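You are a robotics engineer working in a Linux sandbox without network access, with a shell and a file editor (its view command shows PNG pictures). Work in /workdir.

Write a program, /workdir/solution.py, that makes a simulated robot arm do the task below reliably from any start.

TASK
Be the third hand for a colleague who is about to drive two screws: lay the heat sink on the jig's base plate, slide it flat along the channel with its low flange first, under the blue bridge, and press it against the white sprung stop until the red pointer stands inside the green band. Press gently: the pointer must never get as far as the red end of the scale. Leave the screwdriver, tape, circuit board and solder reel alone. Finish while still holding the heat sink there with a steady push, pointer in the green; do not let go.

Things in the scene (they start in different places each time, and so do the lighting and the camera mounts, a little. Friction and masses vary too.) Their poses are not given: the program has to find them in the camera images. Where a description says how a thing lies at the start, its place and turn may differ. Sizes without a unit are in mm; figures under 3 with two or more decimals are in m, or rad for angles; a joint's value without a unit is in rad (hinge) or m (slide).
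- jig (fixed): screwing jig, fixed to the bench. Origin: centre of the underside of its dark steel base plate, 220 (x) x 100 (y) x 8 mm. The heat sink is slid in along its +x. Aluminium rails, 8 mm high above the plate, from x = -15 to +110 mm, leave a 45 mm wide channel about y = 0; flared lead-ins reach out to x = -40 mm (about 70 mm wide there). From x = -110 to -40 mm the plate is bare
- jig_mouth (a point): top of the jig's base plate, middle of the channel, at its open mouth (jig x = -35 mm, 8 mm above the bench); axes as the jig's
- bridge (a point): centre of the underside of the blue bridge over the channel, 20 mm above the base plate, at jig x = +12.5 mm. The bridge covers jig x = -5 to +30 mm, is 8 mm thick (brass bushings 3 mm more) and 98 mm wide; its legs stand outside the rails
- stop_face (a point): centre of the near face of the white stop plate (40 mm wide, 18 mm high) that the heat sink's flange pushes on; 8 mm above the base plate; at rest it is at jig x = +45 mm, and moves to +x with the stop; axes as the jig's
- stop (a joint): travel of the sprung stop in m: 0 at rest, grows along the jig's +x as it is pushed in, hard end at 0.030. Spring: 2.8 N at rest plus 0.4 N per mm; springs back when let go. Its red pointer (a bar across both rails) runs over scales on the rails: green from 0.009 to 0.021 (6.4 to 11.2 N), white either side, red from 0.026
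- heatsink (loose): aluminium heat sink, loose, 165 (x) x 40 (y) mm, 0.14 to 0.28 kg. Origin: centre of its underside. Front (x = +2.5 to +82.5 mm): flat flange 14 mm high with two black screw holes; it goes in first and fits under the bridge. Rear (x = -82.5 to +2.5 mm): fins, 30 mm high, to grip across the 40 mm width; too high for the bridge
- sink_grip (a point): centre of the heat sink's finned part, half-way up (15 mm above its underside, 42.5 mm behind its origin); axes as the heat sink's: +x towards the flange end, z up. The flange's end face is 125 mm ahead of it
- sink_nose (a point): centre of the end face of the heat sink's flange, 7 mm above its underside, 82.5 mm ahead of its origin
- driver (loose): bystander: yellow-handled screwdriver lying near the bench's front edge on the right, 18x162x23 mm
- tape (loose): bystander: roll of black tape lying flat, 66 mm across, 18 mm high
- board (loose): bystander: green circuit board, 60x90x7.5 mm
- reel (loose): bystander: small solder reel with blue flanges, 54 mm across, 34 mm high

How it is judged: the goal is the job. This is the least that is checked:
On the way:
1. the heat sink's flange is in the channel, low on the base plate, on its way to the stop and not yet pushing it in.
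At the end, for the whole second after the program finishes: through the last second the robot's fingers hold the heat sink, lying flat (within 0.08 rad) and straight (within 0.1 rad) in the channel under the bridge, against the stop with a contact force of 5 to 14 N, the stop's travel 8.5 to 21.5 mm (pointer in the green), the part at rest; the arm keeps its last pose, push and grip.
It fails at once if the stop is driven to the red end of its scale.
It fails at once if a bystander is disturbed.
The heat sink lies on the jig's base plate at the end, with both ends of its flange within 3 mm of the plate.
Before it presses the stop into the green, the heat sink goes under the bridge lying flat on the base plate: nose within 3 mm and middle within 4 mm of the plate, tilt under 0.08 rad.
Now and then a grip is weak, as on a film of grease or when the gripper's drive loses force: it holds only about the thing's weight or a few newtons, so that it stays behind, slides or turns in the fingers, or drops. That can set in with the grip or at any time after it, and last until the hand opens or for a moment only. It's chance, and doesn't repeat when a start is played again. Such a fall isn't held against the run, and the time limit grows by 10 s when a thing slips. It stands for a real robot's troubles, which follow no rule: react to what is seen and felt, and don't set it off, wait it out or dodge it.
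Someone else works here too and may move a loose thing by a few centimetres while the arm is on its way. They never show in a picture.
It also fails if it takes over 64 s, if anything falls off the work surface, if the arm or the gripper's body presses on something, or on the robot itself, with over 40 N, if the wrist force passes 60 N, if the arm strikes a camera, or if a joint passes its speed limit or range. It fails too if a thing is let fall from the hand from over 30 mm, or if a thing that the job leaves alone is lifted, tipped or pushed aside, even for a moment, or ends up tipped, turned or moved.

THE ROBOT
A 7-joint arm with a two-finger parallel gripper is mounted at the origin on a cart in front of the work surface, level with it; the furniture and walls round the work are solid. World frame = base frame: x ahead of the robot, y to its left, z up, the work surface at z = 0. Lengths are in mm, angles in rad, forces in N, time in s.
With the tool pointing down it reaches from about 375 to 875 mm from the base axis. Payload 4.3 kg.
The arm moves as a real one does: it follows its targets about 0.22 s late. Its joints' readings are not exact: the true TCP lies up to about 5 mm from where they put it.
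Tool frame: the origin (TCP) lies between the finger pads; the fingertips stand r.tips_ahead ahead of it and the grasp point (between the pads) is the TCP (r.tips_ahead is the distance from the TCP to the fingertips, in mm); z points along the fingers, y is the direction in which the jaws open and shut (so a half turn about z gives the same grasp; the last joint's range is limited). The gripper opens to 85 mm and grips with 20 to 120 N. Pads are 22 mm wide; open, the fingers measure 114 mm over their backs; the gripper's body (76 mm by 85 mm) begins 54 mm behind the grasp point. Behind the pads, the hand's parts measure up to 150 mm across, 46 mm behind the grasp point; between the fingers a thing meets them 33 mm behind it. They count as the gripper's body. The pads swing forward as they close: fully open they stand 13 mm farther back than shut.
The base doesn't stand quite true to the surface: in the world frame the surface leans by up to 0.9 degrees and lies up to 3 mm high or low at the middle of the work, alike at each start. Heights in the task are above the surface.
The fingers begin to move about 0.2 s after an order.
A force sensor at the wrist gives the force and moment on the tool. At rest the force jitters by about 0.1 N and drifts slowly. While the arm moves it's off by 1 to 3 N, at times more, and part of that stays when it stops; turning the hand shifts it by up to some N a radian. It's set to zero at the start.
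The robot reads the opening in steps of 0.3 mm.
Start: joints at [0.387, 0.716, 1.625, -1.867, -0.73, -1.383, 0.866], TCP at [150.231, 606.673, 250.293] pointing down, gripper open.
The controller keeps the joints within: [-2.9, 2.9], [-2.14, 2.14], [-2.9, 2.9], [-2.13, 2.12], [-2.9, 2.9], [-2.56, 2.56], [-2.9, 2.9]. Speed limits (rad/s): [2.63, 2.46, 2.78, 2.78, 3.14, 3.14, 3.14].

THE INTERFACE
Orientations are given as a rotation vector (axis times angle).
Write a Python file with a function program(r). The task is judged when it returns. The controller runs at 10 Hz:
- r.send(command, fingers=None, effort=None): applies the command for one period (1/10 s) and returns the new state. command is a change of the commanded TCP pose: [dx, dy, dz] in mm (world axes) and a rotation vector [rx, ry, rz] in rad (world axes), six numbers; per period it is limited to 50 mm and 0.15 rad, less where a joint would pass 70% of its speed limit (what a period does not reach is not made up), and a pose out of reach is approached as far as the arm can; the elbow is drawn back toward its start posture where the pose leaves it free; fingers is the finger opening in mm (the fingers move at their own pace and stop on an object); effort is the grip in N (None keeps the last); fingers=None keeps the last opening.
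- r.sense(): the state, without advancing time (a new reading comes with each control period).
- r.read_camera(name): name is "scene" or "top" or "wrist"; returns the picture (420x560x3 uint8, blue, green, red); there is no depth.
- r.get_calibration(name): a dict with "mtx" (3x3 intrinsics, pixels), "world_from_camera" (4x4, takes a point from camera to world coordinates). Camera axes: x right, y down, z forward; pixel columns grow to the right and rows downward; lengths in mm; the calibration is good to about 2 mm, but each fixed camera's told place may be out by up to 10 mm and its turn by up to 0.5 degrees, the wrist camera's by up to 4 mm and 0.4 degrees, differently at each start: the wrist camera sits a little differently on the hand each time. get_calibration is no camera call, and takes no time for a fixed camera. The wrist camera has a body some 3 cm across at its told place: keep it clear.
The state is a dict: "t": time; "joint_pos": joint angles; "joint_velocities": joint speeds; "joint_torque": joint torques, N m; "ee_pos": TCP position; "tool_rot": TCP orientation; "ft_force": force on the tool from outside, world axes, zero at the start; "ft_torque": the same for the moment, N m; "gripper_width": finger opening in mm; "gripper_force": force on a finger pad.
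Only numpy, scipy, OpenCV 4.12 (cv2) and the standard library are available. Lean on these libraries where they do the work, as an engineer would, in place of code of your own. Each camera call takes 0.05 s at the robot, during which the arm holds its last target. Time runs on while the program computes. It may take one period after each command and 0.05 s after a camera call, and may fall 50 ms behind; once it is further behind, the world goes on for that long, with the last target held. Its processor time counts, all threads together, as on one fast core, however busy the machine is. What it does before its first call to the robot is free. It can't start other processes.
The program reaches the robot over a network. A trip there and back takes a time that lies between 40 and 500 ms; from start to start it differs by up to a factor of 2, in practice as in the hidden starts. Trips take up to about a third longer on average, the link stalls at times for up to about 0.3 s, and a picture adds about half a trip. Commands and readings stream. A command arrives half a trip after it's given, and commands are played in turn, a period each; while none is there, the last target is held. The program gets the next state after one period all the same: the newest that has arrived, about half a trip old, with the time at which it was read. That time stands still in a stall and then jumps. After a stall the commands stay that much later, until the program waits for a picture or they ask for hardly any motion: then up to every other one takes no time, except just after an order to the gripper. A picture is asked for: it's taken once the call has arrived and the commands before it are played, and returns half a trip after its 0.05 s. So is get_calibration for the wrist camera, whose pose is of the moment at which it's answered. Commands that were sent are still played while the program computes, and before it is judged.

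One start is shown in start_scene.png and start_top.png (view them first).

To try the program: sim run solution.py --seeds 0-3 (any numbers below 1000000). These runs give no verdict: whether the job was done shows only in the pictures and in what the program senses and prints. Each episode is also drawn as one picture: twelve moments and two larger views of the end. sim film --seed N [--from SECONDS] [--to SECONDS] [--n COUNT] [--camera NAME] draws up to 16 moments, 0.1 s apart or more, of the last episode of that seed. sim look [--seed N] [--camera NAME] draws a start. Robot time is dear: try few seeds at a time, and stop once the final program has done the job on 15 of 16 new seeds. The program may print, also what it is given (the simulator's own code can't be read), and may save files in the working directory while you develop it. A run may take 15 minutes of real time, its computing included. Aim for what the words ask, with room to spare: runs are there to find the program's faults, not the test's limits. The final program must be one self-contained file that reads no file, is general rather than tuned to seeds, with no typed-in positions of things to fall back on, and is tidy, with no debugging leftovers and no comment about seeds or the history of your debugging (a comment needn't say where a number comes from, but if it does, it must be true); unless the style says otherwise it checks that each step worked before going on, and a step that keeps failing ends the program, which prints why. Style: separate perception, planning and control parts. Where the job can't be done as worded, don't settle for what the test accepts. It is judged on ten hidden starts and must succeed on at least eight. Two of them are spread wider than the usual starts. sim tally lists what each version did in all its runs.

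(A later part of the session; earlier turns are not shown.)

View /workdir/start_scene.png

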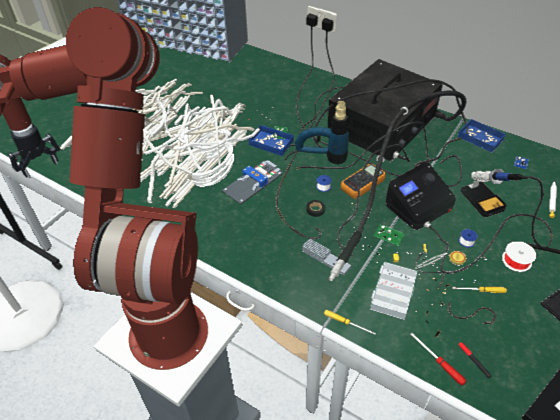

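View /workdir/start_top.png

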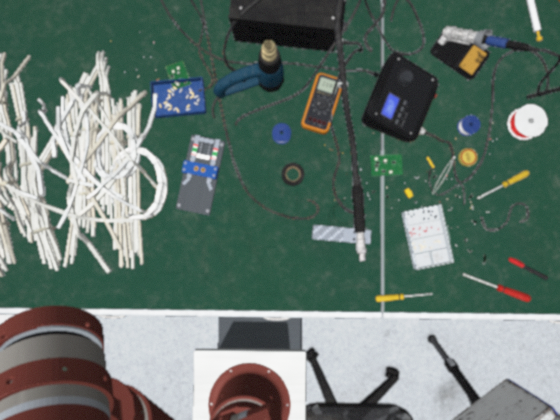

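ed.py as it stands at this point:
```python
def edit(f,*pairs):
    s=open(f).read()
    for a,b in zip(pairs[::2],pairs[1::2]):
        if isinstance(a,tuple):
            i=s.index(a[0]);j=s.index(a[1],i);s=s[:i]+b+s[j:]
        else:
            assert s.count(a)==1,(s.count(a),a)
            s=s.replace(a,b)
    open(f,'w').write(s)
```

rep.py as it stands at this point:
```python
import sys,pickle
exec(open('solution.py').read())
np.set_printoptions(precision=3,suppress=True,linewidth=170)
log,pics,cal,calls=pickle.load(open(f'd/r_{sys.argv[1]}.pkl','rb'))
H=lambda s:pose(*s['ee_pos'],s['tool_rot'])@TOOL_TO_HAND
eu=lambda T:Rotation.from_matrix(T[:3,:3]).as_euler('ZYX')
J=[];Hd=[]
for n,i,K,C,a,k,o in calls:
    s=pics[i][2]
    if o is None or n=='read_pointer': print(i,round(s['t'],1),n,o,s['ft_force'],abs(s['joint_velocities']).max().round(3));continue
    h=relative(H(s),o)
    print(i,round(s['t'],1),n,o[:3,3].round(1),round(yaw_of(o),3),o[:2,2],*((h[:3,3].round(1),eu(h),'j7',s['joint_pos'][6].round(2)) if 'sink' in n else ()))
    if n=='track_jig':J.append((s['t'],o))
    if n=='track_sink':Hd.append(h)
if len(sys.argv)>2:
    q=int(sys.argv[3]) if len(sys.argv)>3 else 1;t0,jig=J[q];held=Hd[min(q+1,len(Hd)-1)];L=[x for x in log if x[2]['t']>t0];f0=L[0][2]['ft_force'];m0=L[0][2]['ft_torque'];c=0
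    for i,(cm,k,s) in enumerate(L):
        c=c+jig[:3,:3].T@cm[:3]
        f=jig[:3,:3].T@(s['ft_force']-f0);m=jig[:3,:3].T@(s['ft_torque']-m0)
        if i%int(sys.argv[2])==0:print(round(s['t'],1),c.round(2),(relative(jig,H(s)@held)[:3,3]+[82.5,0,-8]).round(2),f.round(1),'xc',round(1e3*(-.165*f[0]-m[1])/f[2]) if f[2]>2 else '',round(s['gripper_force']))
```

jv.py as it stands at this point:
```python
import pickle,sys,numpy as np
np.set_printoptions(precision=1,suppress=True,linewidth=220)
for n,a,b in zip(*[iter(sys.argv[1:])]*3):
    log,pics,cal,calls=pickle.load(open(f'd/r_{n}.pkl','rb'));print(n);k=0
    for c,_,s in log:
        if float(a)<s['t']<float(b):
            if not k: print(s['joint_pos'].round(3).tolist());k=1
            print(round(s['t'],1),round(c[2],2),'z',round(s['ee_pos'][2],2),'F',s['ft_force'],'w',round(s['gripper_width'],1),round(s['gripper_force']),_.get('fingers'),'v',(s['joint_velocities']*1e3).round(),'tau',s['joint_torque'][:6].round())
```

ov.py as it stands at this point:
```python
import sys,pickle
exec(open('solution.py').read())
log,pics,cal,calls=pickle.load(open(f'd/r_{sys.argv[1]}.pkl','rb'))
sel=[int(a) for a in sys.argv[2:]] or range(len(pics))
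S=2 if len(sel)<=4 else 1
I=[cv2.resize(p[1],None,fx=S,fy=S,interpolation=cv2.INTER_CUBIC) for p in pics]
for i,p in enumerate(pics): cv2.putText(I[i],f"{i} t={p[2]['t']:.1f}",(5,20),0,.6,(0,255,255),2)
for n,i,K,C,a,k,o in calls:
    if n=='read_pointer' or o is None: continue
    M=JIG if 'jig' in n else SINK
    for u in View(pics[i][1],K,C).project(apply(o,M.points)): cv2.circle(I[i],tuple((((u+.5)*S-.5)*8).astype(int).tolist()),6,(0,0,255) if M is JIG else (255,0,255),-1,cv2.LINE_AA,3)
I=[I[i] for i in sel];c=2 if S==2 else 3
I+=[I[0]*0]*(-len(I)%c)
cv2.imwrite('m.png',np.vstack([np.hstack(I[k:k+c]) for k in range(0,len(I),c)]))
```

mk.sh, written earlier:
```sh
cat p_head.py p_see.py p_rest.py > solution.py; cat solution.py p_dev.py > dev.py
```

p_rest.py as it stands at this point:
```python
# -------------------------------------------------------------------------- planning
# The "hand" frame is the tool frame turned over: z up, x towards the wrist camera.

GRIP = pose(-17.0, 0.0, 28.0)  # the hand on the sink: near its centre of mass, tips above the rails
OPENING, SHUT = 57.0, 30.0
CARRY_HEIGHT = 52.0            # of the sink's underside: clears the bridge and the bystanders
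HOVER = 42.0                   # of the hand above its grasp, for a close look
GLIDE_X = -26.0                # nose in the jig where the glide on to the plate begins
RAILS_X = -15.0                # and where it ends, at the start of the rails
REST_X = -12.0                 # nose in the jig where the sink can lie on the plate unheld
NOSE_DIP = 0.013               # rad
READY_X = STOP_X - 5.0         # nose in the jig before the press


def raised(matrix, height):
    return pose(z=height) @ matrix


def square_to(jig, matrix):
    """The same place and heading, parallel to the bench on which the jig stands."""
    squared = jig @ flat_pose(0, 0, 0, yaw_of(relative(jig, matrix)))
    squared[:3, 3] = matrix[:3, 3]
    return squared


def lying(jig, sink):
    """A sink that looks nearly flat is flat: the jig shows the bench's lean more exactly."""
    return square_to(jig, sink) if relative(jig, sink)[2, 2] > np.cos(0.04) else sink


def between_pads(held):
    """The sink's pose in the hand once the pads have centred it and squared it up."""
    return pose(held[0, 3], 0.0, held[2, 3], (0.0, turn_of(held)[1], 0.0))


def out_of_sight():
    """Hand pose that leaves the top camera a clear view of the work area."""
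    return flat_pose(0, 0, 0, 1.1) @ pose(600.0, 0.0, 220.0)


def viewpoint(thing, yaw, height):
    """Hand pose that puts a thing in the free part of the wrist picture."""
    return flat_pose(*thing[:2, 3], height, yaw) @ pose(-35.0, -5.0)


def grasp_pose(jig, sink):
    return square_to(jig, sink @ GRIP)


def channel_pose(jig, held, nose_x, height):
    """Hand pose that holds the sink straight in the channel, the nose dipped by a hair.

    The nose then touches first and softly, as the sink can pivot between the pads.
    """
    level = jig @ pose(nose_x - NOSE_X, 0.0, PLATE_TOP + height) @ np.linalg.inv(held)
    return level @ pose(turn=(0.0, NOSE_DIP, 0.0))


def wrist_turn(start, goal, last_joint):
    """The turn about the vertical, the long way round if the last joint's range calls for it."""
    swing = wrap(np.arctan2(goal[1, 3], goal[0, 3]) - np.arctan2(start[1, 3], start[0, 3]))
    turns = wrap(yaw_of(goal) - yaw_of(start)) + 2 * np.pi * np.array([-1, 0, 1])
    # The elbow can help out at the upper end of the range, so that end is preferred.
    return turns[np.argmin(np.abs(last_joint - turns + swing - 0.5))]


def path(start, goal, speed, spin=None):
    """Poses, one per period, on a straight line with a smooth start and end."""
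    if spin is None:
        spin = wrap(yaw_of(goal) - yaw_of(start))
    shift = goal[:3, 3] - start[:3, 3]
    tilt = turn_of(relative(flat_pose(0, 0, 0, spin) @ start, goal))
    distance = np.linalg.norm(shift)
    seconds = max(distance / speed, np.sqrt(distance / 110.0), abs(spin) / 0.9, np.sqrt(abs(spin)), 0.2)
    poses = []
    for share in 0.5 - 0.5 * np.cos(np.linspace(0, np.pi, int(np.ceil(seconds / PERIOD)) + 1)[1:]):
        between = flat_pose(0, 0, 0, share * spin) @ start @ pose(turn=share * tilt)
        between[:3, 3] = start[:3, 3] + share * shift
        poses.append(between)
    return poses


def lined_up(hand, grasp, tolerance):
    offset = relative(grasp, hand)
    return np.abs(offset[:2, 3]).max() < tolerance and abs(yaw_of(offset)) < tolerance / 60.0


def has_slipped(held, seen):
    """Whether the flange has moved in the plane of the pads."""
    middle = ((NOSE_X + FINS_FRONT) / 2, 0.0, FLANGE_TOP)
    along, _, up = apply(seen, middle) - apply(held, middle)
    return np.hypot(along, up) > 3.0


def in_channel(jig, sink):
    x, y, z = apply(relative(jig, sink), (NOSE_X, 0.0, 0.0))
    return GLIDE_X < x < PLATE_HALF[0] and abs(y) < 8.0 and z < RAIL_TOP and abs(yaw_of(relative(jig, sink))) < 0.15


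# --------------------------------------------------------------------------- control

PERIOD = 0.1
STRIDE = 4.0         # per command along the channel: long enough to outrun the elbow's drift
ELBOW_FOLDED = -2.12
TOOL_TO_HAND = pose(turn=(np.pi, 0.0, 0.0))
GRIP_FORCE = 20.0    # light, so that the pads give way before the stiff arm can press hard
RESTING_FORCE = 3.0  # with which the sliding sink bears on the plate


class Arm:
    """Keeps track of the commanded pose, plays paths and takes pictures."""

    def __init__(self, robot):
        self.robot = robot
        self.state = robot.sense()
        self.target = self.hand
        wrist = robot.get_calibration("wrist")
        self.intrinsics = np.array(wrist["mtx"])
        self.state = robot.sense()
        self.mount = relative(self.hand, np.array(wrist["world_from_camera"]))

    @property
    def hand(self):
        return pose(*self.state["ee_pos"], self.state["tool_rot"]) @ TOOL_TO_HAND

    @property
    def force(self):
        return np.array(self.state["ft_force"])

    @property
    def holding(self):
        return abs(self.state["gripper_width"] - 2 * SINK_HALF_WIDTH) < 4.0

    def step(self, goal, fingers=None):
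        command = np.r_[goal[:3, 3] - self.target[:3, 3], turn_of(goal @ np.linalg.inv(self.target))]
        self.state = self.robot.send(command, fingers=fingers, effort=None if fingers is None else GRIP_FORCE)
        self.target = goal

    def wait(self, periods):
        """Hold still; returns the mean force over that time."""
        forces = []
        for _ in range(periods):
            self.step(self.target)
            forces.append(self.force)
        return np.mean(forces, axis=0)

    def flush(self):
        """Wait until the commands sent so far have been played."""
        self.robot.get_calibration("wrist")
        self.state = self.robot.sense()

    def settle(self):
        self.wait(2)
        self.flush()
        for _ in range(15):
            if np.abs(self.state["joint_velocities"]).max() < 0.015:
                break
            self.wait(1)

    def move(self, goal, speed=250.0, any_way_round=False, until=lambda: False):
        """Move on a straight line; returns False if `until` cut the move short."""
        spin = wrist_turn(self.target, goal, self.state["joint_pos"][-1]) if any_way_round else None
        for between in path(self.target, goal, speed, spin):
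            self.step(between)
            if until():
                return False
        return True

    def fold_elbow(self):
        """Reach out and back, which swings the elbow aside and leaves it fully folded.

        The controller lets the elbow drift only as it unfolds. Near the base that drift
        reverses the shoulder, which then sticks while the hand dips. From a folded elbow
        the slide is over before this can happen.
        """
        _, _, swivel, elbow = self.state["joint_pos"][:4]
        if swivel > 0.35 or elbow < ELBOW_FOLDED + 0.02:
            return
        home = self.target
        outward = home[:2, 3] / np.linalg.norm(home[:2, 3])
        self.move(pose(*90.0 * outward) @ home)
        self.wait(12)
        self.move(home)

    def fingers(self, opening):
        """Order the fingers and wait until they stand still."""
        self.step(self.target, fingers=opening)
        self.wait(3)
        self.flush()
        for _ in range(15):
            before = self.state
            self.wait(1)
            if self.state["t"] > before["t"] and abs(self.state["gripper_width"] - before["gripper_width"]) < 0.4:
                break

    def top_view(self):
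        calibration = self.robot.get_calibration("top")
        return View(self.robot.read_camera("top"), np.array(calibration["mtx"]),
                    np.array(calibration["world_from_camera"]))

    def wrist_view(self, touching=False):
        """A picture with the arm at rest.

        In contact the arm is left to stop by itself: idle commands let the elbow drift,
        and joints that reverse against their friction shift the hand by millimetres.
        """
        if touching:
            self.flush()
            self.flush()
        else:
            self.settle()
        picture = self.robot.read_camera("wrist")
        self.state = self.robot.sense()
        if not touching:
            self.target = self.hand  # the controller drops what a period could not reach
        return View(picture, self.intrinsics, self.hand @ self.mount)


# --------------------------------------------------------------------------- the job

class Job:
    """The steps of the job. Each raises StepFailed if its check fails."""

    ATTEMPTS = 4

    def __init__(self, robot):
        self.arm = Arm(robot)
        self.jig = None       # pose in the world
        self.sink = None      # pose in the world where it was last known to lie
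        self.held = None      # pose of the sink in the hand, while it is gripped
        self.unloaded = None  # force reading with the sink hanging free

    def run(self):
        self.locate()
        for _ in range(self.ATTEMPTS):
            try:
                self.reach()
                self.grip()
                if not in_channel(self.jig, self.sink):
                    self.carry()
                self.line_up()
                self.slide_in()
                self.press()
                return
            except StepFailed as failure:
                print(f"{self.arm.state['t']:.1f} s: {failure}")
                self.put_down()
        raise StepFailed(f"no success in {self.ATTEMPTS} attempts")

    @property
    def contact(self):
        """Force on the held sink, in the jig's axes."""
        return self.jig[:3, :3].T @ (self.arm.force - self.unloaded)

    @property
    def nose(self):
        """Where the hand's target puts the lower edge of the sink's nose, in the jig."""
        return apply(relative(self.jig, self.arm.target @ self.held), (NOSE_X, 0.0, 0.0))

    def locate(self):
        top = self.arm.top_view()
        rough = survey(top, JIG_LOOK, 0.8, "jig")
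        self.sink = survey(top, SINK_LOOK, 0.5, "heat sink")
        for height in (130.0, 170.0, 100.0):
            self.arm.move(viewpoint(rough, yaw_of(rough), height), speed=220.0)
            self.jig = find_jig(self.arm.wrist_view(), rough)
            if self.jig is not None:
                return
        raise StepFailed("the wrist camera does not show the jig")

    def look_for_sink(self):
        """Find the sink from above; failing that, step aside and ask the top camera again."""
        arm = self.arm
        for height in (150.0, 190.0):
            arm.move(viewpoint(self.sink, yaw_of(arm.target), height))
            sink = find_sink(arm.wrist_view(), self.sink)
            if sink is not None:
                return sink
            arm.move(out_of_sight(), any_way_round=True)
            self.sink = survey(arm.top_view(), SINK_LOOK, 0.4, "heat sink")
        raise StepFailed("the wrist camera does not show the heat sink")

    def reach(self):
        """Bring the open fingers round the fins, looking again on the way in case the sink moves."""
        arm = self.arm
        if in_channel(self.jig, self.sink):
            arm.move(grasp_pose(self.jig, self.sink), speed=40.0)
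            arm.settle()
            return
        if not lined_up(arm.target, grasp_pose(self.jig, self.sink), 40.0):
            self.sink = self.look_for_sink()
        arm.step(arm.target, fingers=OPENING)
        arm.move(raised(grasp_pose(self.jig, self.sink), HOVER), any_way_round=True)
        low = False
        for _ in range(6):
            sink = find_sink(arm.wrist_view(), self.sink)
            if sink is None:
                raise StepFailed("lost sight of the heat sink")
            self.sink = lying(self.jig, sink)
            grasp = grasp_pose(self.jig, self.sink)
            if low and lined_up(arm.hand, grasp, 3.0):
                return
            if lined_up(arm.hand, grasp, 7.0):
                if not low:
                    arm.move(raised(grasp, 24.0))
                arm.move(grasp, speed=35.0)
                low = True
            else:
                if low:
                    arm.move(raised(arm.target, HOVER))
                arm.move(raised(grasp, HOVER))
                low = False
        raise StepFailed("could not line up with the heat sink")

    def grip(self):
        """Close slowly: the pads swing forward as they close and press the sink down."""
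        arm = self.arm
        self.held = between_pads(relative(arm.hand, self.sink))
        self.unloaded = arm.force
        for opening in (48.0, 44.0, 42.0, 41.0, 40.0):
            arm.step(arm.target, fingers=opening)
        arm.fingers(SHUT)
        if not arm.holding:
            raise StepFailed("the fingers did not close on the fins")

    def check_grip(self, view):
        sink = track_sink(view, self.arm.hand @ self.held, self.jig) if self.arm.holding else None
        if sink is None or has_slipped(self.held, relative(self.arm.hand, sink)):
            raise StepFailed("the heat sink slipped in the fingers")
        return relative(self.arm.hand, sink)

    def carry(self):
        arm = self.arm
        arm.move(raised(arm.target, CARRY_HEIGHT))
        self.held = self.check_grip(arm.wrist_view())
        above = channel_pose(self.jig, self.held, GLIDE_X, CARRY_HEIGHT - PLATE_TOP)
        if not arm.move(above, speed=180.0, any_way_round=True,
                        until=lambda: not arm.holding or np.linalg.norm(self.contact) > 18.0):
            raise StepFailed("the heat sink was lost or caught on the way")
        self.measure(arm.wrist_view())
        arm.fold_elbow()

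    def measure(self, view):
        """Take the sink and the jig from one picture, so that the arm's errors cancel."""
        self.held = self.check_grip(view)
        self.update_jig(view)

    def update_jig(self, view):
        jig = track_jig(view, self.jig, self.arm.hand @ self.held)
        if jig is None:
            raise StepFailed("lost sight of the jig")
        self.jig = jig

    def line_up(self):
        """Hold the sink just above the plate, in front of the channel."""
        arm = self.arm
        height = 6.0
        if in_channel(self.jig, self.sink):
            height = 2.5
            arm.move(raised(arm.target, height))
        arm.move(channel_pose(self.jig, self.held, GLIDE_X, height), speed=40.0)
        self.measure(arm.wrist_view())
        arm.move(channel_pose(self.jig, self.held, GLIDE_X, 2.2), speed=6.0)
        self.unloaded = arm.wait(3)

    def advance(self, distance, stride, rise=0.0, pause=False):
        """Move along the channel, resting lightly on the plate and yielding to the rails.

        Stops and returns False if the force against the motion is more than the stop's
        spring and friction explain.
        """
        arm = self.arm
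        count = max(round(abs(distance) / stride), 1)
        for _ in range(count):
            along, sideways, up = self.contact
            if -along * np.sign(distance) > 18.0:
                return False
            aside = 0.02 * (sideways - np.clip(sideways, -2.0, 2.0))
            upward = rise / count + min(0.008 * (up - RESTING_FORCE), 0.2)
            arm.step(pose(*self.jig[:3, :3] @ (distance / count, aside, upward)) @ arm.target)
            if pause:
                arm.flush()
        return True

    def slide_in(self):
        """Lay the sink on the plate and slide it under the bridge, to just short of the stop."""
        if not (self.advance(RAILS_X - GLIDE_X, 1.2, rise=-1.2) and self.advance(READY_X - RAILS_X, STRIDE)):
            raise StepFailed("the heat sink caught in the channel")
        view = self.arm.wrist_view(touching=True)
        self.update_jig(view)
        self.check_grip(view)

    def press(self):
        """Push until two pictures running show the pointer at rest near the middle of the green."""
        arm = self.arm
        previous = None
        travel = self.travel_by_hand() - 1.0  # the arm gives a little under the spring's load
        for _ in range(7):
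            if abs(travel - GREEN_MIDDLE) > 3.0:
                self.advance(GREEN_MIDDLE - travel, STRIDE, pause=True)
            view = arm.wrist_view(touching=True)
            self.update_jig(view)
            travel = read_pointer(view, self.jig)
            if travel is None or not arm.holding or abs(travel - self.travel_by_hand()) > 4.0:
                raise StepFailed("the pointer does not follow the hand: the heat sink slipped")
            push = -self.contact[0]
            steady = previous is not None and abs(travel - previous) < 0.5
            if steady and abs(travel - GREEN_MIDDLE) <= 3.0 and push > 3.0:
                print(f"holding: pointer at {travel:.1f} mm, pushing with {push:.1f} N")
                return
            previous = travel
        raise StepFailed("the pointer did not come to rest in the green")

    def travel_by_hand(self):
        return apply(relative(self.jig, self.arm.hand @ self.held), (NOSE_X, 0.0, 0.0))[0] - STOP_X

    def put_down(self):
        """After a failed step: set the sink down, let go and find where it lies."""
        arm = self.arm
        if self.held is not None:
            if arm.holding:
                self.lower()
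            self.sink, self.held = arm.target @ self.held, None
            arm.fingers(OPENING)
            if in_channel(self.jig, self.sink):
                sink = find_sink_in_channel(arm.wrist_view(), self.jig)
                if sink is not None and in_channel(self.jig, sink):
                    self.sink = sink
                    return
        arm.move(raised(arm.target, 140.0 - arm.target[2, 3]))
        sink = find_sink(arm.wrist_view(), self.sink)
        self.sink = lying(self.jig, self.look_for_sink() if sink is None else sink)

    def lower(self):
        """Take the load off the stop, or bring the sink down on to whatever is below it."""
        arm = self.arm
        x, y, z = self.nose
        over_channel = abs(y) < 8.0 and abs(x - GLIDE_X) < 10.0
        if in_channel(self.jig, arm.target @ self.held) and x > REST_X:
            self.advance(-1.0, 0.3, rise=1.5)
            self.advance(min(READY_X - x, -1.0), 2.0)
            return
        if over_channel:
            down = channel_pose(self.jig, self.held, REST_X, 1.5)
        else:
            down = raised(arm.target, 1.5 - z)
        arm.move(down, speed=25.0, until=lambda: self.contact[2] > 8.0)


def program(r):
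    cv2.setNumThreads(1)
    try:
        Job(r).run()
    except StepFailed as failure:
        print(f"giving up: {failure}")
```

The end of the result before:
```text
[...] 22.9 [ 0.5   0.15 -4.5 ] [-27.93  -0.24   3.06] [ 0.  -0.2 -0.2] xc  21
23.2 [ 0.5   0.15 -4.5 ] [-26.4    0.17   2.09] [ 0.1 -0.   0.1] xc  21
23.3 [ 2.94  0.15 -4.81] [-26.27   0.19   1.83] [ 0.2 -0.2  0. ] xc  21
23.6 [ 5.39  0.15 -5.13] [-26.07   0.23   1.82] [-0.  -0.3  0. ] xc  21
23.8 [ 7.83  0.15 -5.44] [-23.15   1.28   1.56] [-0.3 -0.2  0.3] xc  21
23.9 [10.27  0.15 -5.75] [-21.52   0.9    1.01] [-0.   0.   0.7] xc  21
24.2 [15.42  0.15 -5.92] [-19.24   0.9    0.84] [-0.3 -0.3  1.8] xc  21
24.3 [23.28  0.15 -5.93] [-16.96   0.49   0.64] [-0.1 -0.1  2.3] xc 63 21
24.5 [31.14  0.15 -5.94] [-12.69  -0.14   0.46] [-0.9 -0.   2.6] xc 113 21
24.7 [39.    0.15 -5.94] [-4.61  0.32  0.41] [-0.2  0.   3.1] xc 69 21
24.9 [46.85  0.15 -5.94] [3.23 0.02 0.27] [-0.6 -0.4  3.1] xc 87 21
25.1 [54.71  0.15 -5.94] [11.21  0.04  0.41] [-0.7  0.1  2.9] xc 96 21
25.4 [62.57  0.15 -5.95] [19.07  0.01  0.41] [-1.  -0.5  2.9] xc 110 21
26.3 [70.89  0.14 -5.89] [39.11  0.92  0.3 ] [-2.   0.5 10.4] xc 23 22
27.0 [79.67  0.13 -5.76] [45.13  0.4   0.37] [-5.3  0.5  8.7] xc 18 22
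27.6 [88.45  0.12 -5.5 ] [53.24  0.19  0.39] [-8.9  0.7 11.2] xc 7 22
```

```bash
cd /workdir; python3 - <<'E'
from ed import edit
edit('p_rest.py',
"pose(-17.0, 0.0, 28.0)","pose(-17.0, 0.0, 27.5)",
'''    def holding(self):
        return abs(self.state["gripper_width"] - 2 * SINK_HALF_WIDTH) < 4.0
''','''    def holding(self):
        return abs(self.state["gripper_width"] - 2 * SINK_HALF_WIDTH) < 3.0

    @property
    def gripping(self):
        return self.holding and self.state["gripper_force"] > 0.6 * GRIP_FORCE
''',
("    def fingers(self","    def top_view"),'''    def wait_for_fingers(self, rise=0.0):
        for _ in range(3):
            self.step(raised(self.target, rise))
        self.flush()
        for _ in range(15):
            before = self.state
            self.step(raised(self.target, rise))
            moved = abs(self.state["gripper_width"] - before["gripper_width"])
            if self.state["t"] > before["t"] and moved < 0.4:
                break

    def open(self):
        self.step(self.target, fingers=OPENING)
        self.wait_for_fingers()

    def close(self):
        """Close slowly, rising a little, as the pads swing forward and would press the sink down."""
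        for opening in (48.0, 44.0, 42.0, 41.0, 40.0, SHUT):
            self.step(raised(self.target, 0.2), fingers=opening)
        self.wait_for_fingers(rise=0.2)

''',
("    def wrist_view(","        picture = self.robot"),'''    def wrist_view(self, touching=False):
        """A picture with the arm at rest."""
        if touching:
            self.coast()
        else:
            self.settle()
''',
'''    def move(self''','''    def coast(self):
        """Come to rest without commands.

        Idle commands let the elbow drift, and in contact the joints that reverse against
        their friction shift the hand by millimetres.
        """
        self.flush()
        played = self.state["t"]
        for _ in range(20):
            self.flush()
            waited = self.state["t"] - played
            if waited > 1.0 or (waited > 0.2 and self.still):
                break

    def move(self''',
'''            if np.abs(self.state["joint_velocities"]).max() < 0.015:''','''            if self.still:''',
'''    @property
    def holding''','''    @property
    def still(self):
        return np.abs(self.state["joint_velocities"]).max() < 0.015

    @property
    def holding''',
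("    def grip(self)","    def check_grip"),'''    def grip(self):
        arm = self.arm
        self.held = between_pads(relative(raised(arm.hand, 0.7), self.sink))  # it rises as it closes
        self.unloaded = arm.force
        arm.close()
        if not arm.gripping:
            arm.coast()
        if not arm.gripping:
            raise StepFailed("the fingers have no firm grip on the fins")

''',
'''        sink = track_sink(view, self.arm.hand @ self.held, self.jig) if self.arm.holding else None
''','''        """The sink's pose in the hand, provided it is still where it was gripped."""
        if not self.arm.gripping:
            raise StepFailed("the fingers lost their grip")
        sink = track_sink(view, self.arm.hand @ self.held, self.jig)
''',
("    def carry(self)","    def measure"),'''    def move_sink(self, goal, speed, any_way_round=False):
        arm = self.arm
        if not arm.move(goal, speed, any_way_round,
                        until=lambda: not arm.holding or np.linalg.norm(self.contact) > 18.0):
            raise StepFailed("the heat sink was lost or caught on the way")

    def carry(self):
        arm = self.arm
        arm.move(raised(arm.target, CARRY_HEIGHT))
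        self.held = self.check_grip(arm.wrist_view())
        above = channel_pose(self.jig, self.held, GLIDE_X, CARRY_HEIGHT - PLATE_TOP)
        self.move_sink(above, speed=180.0, any_way_round=True)
        self.measure(arm.wrist_view())
        arm.fold_elbow()

''',
'''            arm.move(raised(arm.target, height))
''','''            arm.settle()
''',
"arm.move(channel_pose(self.jig, self.held, GLIDE_X, height), speed=40.0)","self.move_sink(channel_pose(self.jig, self.held, GLIDE_X, height), speed=40.0)",
"height = 2.5\n","height = 3.0  # leaves room under the bridge\n",
"travel is None or not arm.holding or","travel is None or not arm.gripping or",
'''        if in_channel(self.jig, self.sink):
            arm.move(grasp_pose(self.jig, self.sink), speed=40.0)
            arm.settle()
            return
        if not lined_up(arm.target, grasp_pose(self.jig, self.sink), 40.0):
''','''        grasp = grasp_pose(self.jig, self.sink)
        if arm.target[2, 3] < grasp[2, 3] + 10.0:  # just let go: the fingers are still round the fins
            arm.move(grasp, speed=30.0)
            arm.settle()
            return
        if not self.seen_close:
''',
'''        self.held = None      #''','''        self.seen_close = False
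        self.held = None      #''',
("    def put_down(self)","def program"),'''    def put_down(self):
        """After a failed step: set the sink down, let go and find where it lies."""
        arm = self.arm
        if self.held is not None:
            if arm.holding:
                self.lower()
            self.sink, self.held = arm.hand @ self.held, None
            arm.open()
            if in_channel(self.jig, self.sink):
                sink = find_sink_in_channel(arm.wrist_view(), self.jig)
                if sink is not None and in_channel(self.jig, sink):
                    self.sink = sink
                    return
        arm.move(raised(arm.target, 140.0 - arm.target[2, 3]))
        sink = find_sink(arm.wrist_view(), self.sink)
        self.seen_close = sink is not None
        if self.seen_close:
            self.sink = lying(self.jig, sink)

    def lower(self):
        """Take the load off the stop, or bring the sink down to just above the plate or the bench."""
        arm = self.arm
        sink = arm.target @ self.held
        nose_x = nose_in(self.jig, sink)[0]
        x, y, height = apply(relative(self.jig, sink), (GRIP[0, 3], 0.0, 0.0))
        if in_channel(self.jig, sink) and nose_x > REST_X:
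            self.advance(-1.0, 0.3, rise=1.5)
            self.advance(min(READY_X - nose_x, -1.0), 2.0)
        elif abs(x) < PLATE_HALF[0] + 40.0 and abs(y) < PLATE_HALF[1] + 10.0:
            arm.move(channel_pose(self.jig, self.held, REST_X, max(height - PLATE_TOP, SAG)), speed=40.0)
            arm.move(channel_pose(self.jig, self.held, REST_X, SAG), speed=30.0, until=lambda: not arm.holding)
        else:
            arm.move(raised(arm.target, min(SAG - height, 0.0)), speed=30.0,
                     until=lambda: not arm.holding or self.contact[2] > 8.0)
        arm.coast()


''',
("    @property\n    def nose(self)","    def locate"),"",
"apply(relative(self.jig, self.arm.hand @ self.held), (NOSE_X, 0.0, 0.0))[0]","nose_in(self.jig, self.arm.hand @ self.held)[0]",
('def in_channel','# ------'),'''def nose_in(jig, sink):
    """The lower edge of the sink's nose, in the jig."""
    return apply(relative(jig, sink), (NOSE_X, 0.0, 0.0))


def in_channel(jig, sink):
    x, y, z = nose_in(jig, sink)
    straight = abs(yaw_of(relative(jig, sink))) < 0.15
    return straight and GLIDE_X < x < PLATE_HALF[0] and abs(y) < 8.0 and z < RAIL_TOP


''',
"NOSE_DIP = ","SAG = 5.0                      # room left under a slipped sink when it is set down\nNOSE_DIP = ",
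"np.hypot(along, up) > 3.0","abs(along) > 3.5 or abs(up) > 3.0")
E
cat > p_inj.py <<'E'

_send=Proxy.send;ST={'arm':None,'n':0,'done':False}
def hook(name):
    f=getattr(Job,name)
    def g(s,*a,**k):
        if ST['arm'] is None: ST['arm']=True
        return f(s,*a,**k)
    setattr(Job,name,g)
hook(WHERE)
def send(s,c,**k):
    if ST['arm']:
        ST['n']+=1
        if ST['n']==AFTER: k=dict(fingers=WIDTH,effort=20);print('inject',s.r.sense()['t'])
        if ST['n']==AFTER+LEN and k.get('fingers') is None: k=dict(fingers=30,effort=20)
    return _send(s,c,**k)
Proxy.send=send
E
sh mk.sh; inj(){ (cat dev.py; echo "WHERE,AFTER,LEN,WIDTH='$2',$3,$4,$5"; cat p_inj.py) > inj.py; sim run inj.py --seeds $1; }; inj 21 press 1 4 42; inj 22 move_sink 11 3 44; inj 23 line_up 9 1 41; inj 24 update_jig 1 2 43
```

```text
seed 21: ran (50.38 s, 0.9 s of it while the program computed)
  peaks (forces smoothed over 0.04 s; joint_speed as a share of its limit): {'wrist_N': 14.2, 'joint_speed': 0.51}
  printed:
    LOG ca7fe
    inject 29.5667
    32.2 s: the pointer does not follow the hand: the heat sink slipped
    holding: pointer at 14.8 mm, pushing with 9.8 N
seed 21 drawn, picture: /workdir/pics/film_26_21.png
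1 run
seed 22: ran (43.71 s, 1.12 s of it while the program computed)
  peaks (forces smoothed over 0.04 s; joint_speed as a share of its limit): {'wrist_N': 10.64, 'joint_speed': 0.67}
  printed:
    LOG 5e81e
    inject 17.2
    17.6 s: the heat sink was lost or caught on the way
    26.7 s: the heat sink slipped in the fingers
    holding: pointer at 15.0 mm, pushing with 10.4 N
seed 22 drawn, picture: /workdir/pics/film_27_22.png
1 run
seed 23: stopped at 34.92 s: the force at the wrist passed 60 N (34.92 s, 1.23 s of it while the program computed)
  peaks (forces smoothed over 0.04 s; joint_speed as a share of its limit): {'wrist_N': 60.41, 'joint_speed': 0.48}; upsets: ['heatsink was moved 27 mm at 3.9 s']
  printed:
    LOG fa374
    17.0 s: the fingers lost their grip
    inject 31.5917
    34.8 s: the heat sink caught in the channel
seed 23 drawn, picture: /workdir/pics/film_28_23.png
1 run
seed 24: ran (49.83 s, 1.27 s of it while the program computed)
  peaks (forces smoothed over 0.04 s; joint_speed as a share of its limit): {'wrist_N': 26.49, 'joint_speed': 0.56}; upsets: ['heatsink was moved 35 mm at 4.1 s']
  printed:
    LOG 8397f
    inject 18.5417
    21.8 s: the heat sink was lost or caught on the way
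    holding: pointer at 15.0 mm, pushing with 8.7 N
seed 24 drawn, picture: /workdir/pics/film_29_24.png
1 run
```

```bash
cd /workdir; for n in ca7fe 5e81e fa374 8397f; do echo $n; python3 rep.py $n | tail -n +4; done; python3 jv.py fa374 31.3 35; python3 - <<'E'
import cv2,numpy as np,os
O=[]
for a in ('ca7fe 9 10 11 12 13 14','5e81e 6 8 9 10 11 12','fa374 9 10 11 11 11 11'):
    os.system('python3 ov.py '+a);O.append(cv2.imread('m.png')[:420])
cv2.imwrite('m.png',np.vstack(O))
E
```

View /workdir/m.png

```text
ca7fe
4 13.4 find_sink [ 511.2 -181.6    4.5] 1.346 [-0.01   0.007] [ 16.8  -0.7 -27.3] [-0.001  0.007 -0.003] j7 -0.92
5 16.4 track_sink [ 509.8 -181.4   57.8] 1.344 [-0.009 -0.   ] [ 16.5   0.8 -27.4] [-0.003  0.    -0.   ] j7 -1.01
6 19.9 track_sink [481.4 185.3  56. ] -0.198 [ 0.004 -0.002] [ 16.5   0.8 -27.7] [-0.005  0.    -0.   ] j7 0.76
6 19.9 track_jig [587.2 163.9   4.1] -0.195 [-0.008 -0.001]
7 25.0 track_sink [480.  184.8  17.1] -0.193 [ 0.005 -0.003] [ 16.5   0.7 -27.7] [-0.003  0.    -0.   ] j7 1.09
7 25.0 track_jig [587.2 163.    3.3] -0.196 [-0.006 -0.   ]
8 29.6 track_jig [587.4 163.4   4.7] -0.197 [-0.004 -0.001]
8 29.6 track_sink [545.7 171.8  12.5] -0.196 [ 0.007 -0.003] [ 16.8   0.8 -26.8] [-0.003  0.    -0.   ] j7 1.02
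9 32.2 track_jig [587.6 163.3   4.6] -0.197 [-0.005 -0.001]
9 32.2 read_pointer -0.1999999999999975 [-0.081 -0.399  2.696] 0.001
10 35.8 find_sink_in_channel [528. 175.  11.] -0.197 [-0.005 -0.001] [ -0.6   1.1 -29.6] [-0.004 -0.012  0.001] j7 1.08
11 41.2 track_sink [481.3 185.4  14.9] -0.201 [ 0.007 -0.004] [ 16.3   0.6 -28.6] [-0.003  0.    -0.   ] j7 1.09
11 41.2 track_jig [587.4 163.3   3.9] -0.196 [-0.004 -0.   ]
12 45.4 track_jig [587.3 163.8   4.7] -0.197 [-0.003 -0.001]
12 45.4 track_sink [545.4 172.2  12.5] -0.198 [ 0.009 -0.003] [ 16.4   0.7 -28.3] [-0.005  0.    -0.   ] j7 1.0
13 48.1 track_jig [587.6 163.3   4.7] -0.197 [-0.004 -0.001]
13 48.1 read_pointer 14.750000000000016 [-9.779  0.341  2.446] 0.001
14 49.0 track_jig [587.6 163.3   4.6] -0.197 [-0.004 -0.001]
14 49.0 read_pointer 14.750000000000016 [-9.687  0.278  2.457] 0.001
5e81e
4 13.5 find_sink [ 633.3 -179.5    3.4] 0.893 [-0.004  0.   ] [ 16.2  -0.8 -26.1] [-0.002  0.007  0.003] j7 -0.23
5 16.2 track_sink [ 631.9 -179.2   56.6] 0.893 [-0.009 -0.002] [ 16.4   0.6 -27.5] [-0.002  0.001  0.   ] j7 -0.26
6 20.0 find_sink [519.2 -13.6  20.1] 0.095 [-0.225 -0.024] [  36.3  -25.2 -117.6] [-0.02  -0.234 -0.002] j7 0.23
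7 22.0 find_sink [519.1 -14.1  19.6] 0.094 [-0.222 -0.021] [ 21.7  -0.5 -66.6] [-0.001 -0.213 -0.001] j7 0.26
8 24.0 find_sink [519.1 -14.4  19.9] 0.094 [-0.217 -0.017] [ 21.8  -0.  -22.9] [-0.    -0.209 -0.005] j7 0.29
9 26.7 track_sink [518.5 -13.4  68.6] 0.095 [-0.214 -0.022] [ 22.5   0.6 -26.6] [ 0.001 -0.209 -0.   ] j7 0.24
10 31.2 find_sink_in_channel [505.8  20.8   9.4] 0.07 [-0.01  -0.002] [ 23.    0.2 -29.3] [ 0.003 -0.219 -0.001] j7 0.46
11 35.5 track_sink [490.   19.6  11.1] 0.069 [ 0.004 -0.001] [ 16.9   0.5 -29.5] [ 0.002 -0.001  0.   ] j7 0.34
11 35.5 track_jig [599.4  27.4   1.9] 0.068 [-0.008 -0.002]
12 39.1 track_jig [599.4  27.4   2.6] 0.067 [-0.007 -0.004]
12 39.1 track_sink [555.9  24.4  10.5] 0.067 [ 0.006 -0.001] [ 16.9   0.5 -29. ] [ 0.001 -0.001  0.   ] j7 0.34
13 41.6 track_jig [599.5  27.5   2.6] 0.067 [-0.007 -0.004]
13 41.6 read_pointer 15.000000000000014 [-10.636   0.835   2.59 ] 0.002
14 42.3 track_jig [599.4  27.5   2.6] 0.067 [-0.007 -0.004]
14 42.3 read_pointer 15.000000000000014 [-10.545   0.777   2.634] 0.001
fa374
4 14.2 find_sink [614.4 -20.7   7.5] 2.715 [-0.018  0.003] [ 17.3   0.7 -27.5] [-0.001  0.015 -0.005] j7 -1.73
6 19.4 find_sink [615.  -17.6   8.1] 2.72 [-0.002 -0.003] [  17.7   -2.  -132.1] [ 0.004  0.    -0.003] j7 -1.82
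7 21.5 find_sink [614.6 -17.5   7.3] 2.718 [-0.012 -0.001] [ 17.9  -0.2 -71.1] [-0.002  0.008 -0.006] j7 -1.77
8 23.6 find_sink [614.7 -18.2   7.7] 2.717 [-0.015  0.002] [ 16.8   0.5 -27.2] [-0.001  0.013 -0.004] j7 -1.73
9 26.5 track_sink [614.2 -17.5  60.2] 2.719 [-0.001 -0.   ] [ 16.6   0.4 -27.9] [-0.  0. -0.] j7 -1.77
10 30.8 track_sink [456.1 245.7  58.5] -0.187 [ 0.011 -0.003] [ 16.5   0.6 -27.9] [ 0.002  0.    -0.   ] j7 1.16
10 30.8 track_jig [562.5 226.1   5.2] -0.184 [-0.002 -0.   ]
11 32.6 track_sink [453.7 246.3  17.9] -0.194 [ 0.011 -0.002] [ 14.6   0.5 -29.6] [-0.008  0.     0.   ] j7 1.19
11 32.6 track_jig [562.7 225.8   5. ] -0.186 [-0.001  0.   ]
8397f
4 12.5 find_sink [479.8 -54.7   1.1] 0.473 [ 0.005 -0.005] [ 17.7  -0.8 -27.3] [-0.002  0.012  0.006] j7 -0.33
5 15.7 track_sink [478.2 -50.3  54.5] 0.47 [-0.009 -0.006] [ 18.3   3.9 -27.6] [-0.005 -0.001 -0.   ] j7 -0.35
6 18.5 track_sink [472.9 182.1  52.3] 0.032 [ 0.003 -0.005] [ 18.3   3.8 -27.7] [-0.005 -0.001 -0.   ] j7 0.44
6 18.5 track_jig [581.6 187.3   1.5] 0.034 [-0.009 -0.005]
7 24.9 find_sink [468.6 192.3   8.8] 0.093 [-0.097 -0.014] [  14.8   13.7 -131.2] [ 0.056 -0.101 -0.   ] j7 0.68
8 27.2 find_sink [468.2 192.3   8.8] 0.09 [-0.096 -0.023] [ 18.6  -0.3 -67.9] [-0.003 -0.088  0.01 ] j7 0.68
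9 29.6 find_sink [468.2 192.    8.6] 0.09 [-0.088 -0.02 ] [ 19.2   0.  -26.3] [-0.    -0.08   0.007] j7 0.7
10 32.7 track_sink [467.2 195.7  62.7] 0.092 [-0.088 -0.012] [ 19.2   4.1 -25.5] [ 0.002 -0.08  -0.   ] j7 0.66
11 34.4 track_sink [472.6 183.9  52.7] 0.036 [ 0.003 -0.006] [ 19.1   4.1 -25.6] [ 0.002 -0.08   0.   ] j7 0.63
11 34.4 track_jig [581.6 186.9   1.2] 0.034 [-0.009 -0.005]
12 39.6 track_sink [472.8 182.7  14.2] 0.033 [ 0.004 -0.005] [ 19.2   4.1 -25.6] [ 0.002 -0.08   0.   ] j7 0.89
12 39.6 track_jig [581.7 186.3   1.1] 0.033 [-0.008 -0.005]
13 44.3 track_jig [581.7 186.6   2. ] 0.033 [-0.007 -0.007]
13 44.3 track_sink [539.  185.3  10.6] 0.035 [ 0.005 -0.005] [ 19.2   4.1 -25.6] [ 0.003 -0.08  -0.   ] j7 0.83
14 47.3 track_jig [581.8 186.5   2.2] 0.033 [-0.005 -0.007]
14 47.3 read_pointer 14.900000000000016 [-8.031  1.182 -0.437] 0.001
15 48.4 track_jig [581.8 186.5   2.2] 0.032 [-0.003 -0.007]
15 48.4 read_pointer 14.950000000000015 [-7.943  1.016 -0.471] 0.001
fa374
[0.281, 0.546, 0.424, -2.089, -0.376, -0.588, 1.158]
31.3 -6.13 z 85.0 F [-1.6 -3.  -2.4] w 39.4 21 None v [ 20.  30. -28.   0.   0.  40.  13.] tau [ 30. -38. -18.  35.  -1.   6.]
31.4 -6.13 z 83.16 F [-1.9 -2.9 -2.4] w 39.4 21 None v [ 37.  58. -51.  -0.  -1.  69.  23.] tau [ 31. -35. -18.  31.  -8.   6.]
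31.5 -5.53 z 78.85 F [-1.4 -3.1 -2.9] w 39.4 21 None v [ 59.  96. -79.   0. -85. 102.  35.] tau [ 30. -40. -17.  23.  -9.   6.]
31.6 -4.39 z 75.2 F [-1.7 -3.1 -2.9] w 39.4 21 None v [ 68. 113. -90.   0. -84. 119.  40.] tau [ 29. -46. -16.  17.  -7.   6.]
31.7 -2.82 z 68.11 F [-1.7 -3.3 -3.3] w 39.4 21 41 v [ 73. 124. -97.   0. -70. 133.  46.] tau [ 26. -58. -14.   4.  -8.   6.]
31.8 -0.97 z 62.32 F [-1.7 -3.1 -2.8] w 39.4 21 30 v [ 71. 119. -94.  -1. -74. 129.  45.] tau [ 24. -67. -13.  -7.  -8.   6.]
31.9 0.0 z 57.73 F [-1.7 -3.3 -3.3] w 39.4 21 None v [ 63. 105. -84. -17. -67. 116.  42.] tau [ 22. -73. -12.  -9.  -7.   5.]
32.0 0.0 z 52.07 F [-2.  -2.8 -2.6] w 39.4 21 None v [ 45.  77. -62. -23. -48.  85.  32.] tau [ 19. -82. -10.  -4.  -7.   5.]
32.8 -0.15 z 47.64 F [-14.4  -5.   40.3] w 39.2 25 None v [-1. -0.  1.  0.  0.  0. -1.] tau [ 22. -47. -15.  -5.  -9.   9.]
32.9 -0.41 z 47.64 F [-14.4  -4.9  40.1] w 39.2 25 None v [ 0.  1. -0.  0.  1.  1.  1.] tau [ 22. -47. -15.  -5.  -9.   9.]
33.0 -0.59 z 47.64 F [-14.5  -5.   40.1] w 39.2 25 None v [ 1.  0.  0.  1. -1. -0.  0.] tau [ 22. -46. -15.  -5.  -9.   9.]
33.1 -0.66 z 47.63 F [-15.1  -4.8  41.5] w 39.2 25 None v [ 1.  2.  1.  0. -6.  1.  1.] tau [ 20. -44. -15.  -4.  -9.   9.]
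33.2 -0.59 z 47.4 F [-10.   -5.1  41.7] w 39.2 26 None v [ -1.   8.   1.  -1. -12.   4.   0.] tau [ 16. -44. -14.  -2.  -8.   8.]
33.3 -0.41 z 47.07 F [-7.1 -6.5 43. ] w 39.2 26 None v [ -1.  11.  -2.   0. -15.  -1.   1.] tau [ 12. -42. -14.  -0.  -7.   8.]
33.4 -0.15 z 46.48 F [-4.8 -5.5 45.3] w 39.2 28 None v [ -1.  14.   1.   4. -13.   6.  -0.] tau [  6. -42. -12.   3.  -6.   7.]
33.5 0.0 z 45.85 F [-2.4 -6.5 50.5] w 39.2 29 None v [ -0.  12.  -1.  -0. -13.   6. -19.] tau [  2. -43. -11.   6.  -6.   7.]
33.6 0.0 z 45.25 F [-0.7 -5.9 41.6] w 39.2 29 None v [  1.  12.  -2.  -4. -10.  11. -12.] tau [ -2. -43. -11.   9.  -6.   6.]
33.7 0.0 z 44.85 F [-1.5 -4.3 53.4] w 39.2 31 None v [-0.  5. -1.  0. -6.  5. -9.] tau [ -4. -44. -11.  11.  -5.   6.]
33.8 -0.12 z 44.55 F [-0.7 -3.5 46.8] w 39.2 30 None v [ 0.  2. -0.  1. -3.  1. -5.] tau [ -5. -43. -11.  12.  -6.   6.]
33.9 -0.17 z 44.47 F [-0.5 -4.7 49. ] w 39.2 31 None v [-2.  3.  1.  2. -2. -2. -4.] tau [ -6. -41. -11.  12.  -6.   6.]
34.0 -0.15 z 44.46 F [-1.7 -4.9 50.9] w 39.2 31 None v [-1. -0. -1. -0.  0.  0.  1.] tau [ -6. -40. -11.  12.  -6.   6.]
34.1 -0.14 z 44.43 F [-0.3 -3.2 47.9] w 39.2 31 None v [ -1.   1.   1.  -1.  -1.   1. -14.] tau [-13. -37. -10.  16.  -6.   5.]
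34.2 -0.16 z 44.24 F [ 1.  -2.5 42.8] w 39.2 30 None v [ -1.  11.   1.  -4.  -4.  13. -14.] tau [-23. -36.  -8.  23.  -6.   4.]
34.3 -0.2 z 43.84 F [-10.3   0.2  53.1] w 39.2 32 None v [-11.  12.   2.  11.   1.  -5. -16.] tau [-29. -38.  -5.  29.  -6.   2.]
34.4 -0.12 z 43.21 F [-16.9   1.   50.2] w 39.2 32 None v [-17.  16.   3.  20.   2.  -4. -16.] tau [-30. -45.  -1.  33.  -7.  -1.]
34.5 -0.14 z 42.9 F [-15.7  -1.4  51.4] w 39.2 33 None v [-23.  14.   1.  19.   2.  -4. -15.] tau [-29. -45.   2.  34.  -8.  -3.]
34.6 -0.13 z 42.77 F [-18.4  -0.4  54.8] w 39.2 34 None v [-18.   9.  -1.  29.  -2. -13. -15.] tau [-28. -43.   5.  33.  -9.  -4.]
34.7 0.03 z 42.68 F [-17.7   1.9  52.3] w 39.2 34 None v [-21.  13.   3.  24.  -4. -18. -15.] tau [-29. -43.   8.  32.  -9.  -4.]
34.8 0.01 z 42.57 F [-19.8   0.7  57.1] w 39.2 35 None v [-16.   9.   5.  24.  -5. -20. -15.] tau [-29. -43.   9.  32.  -8.  -4.]
```

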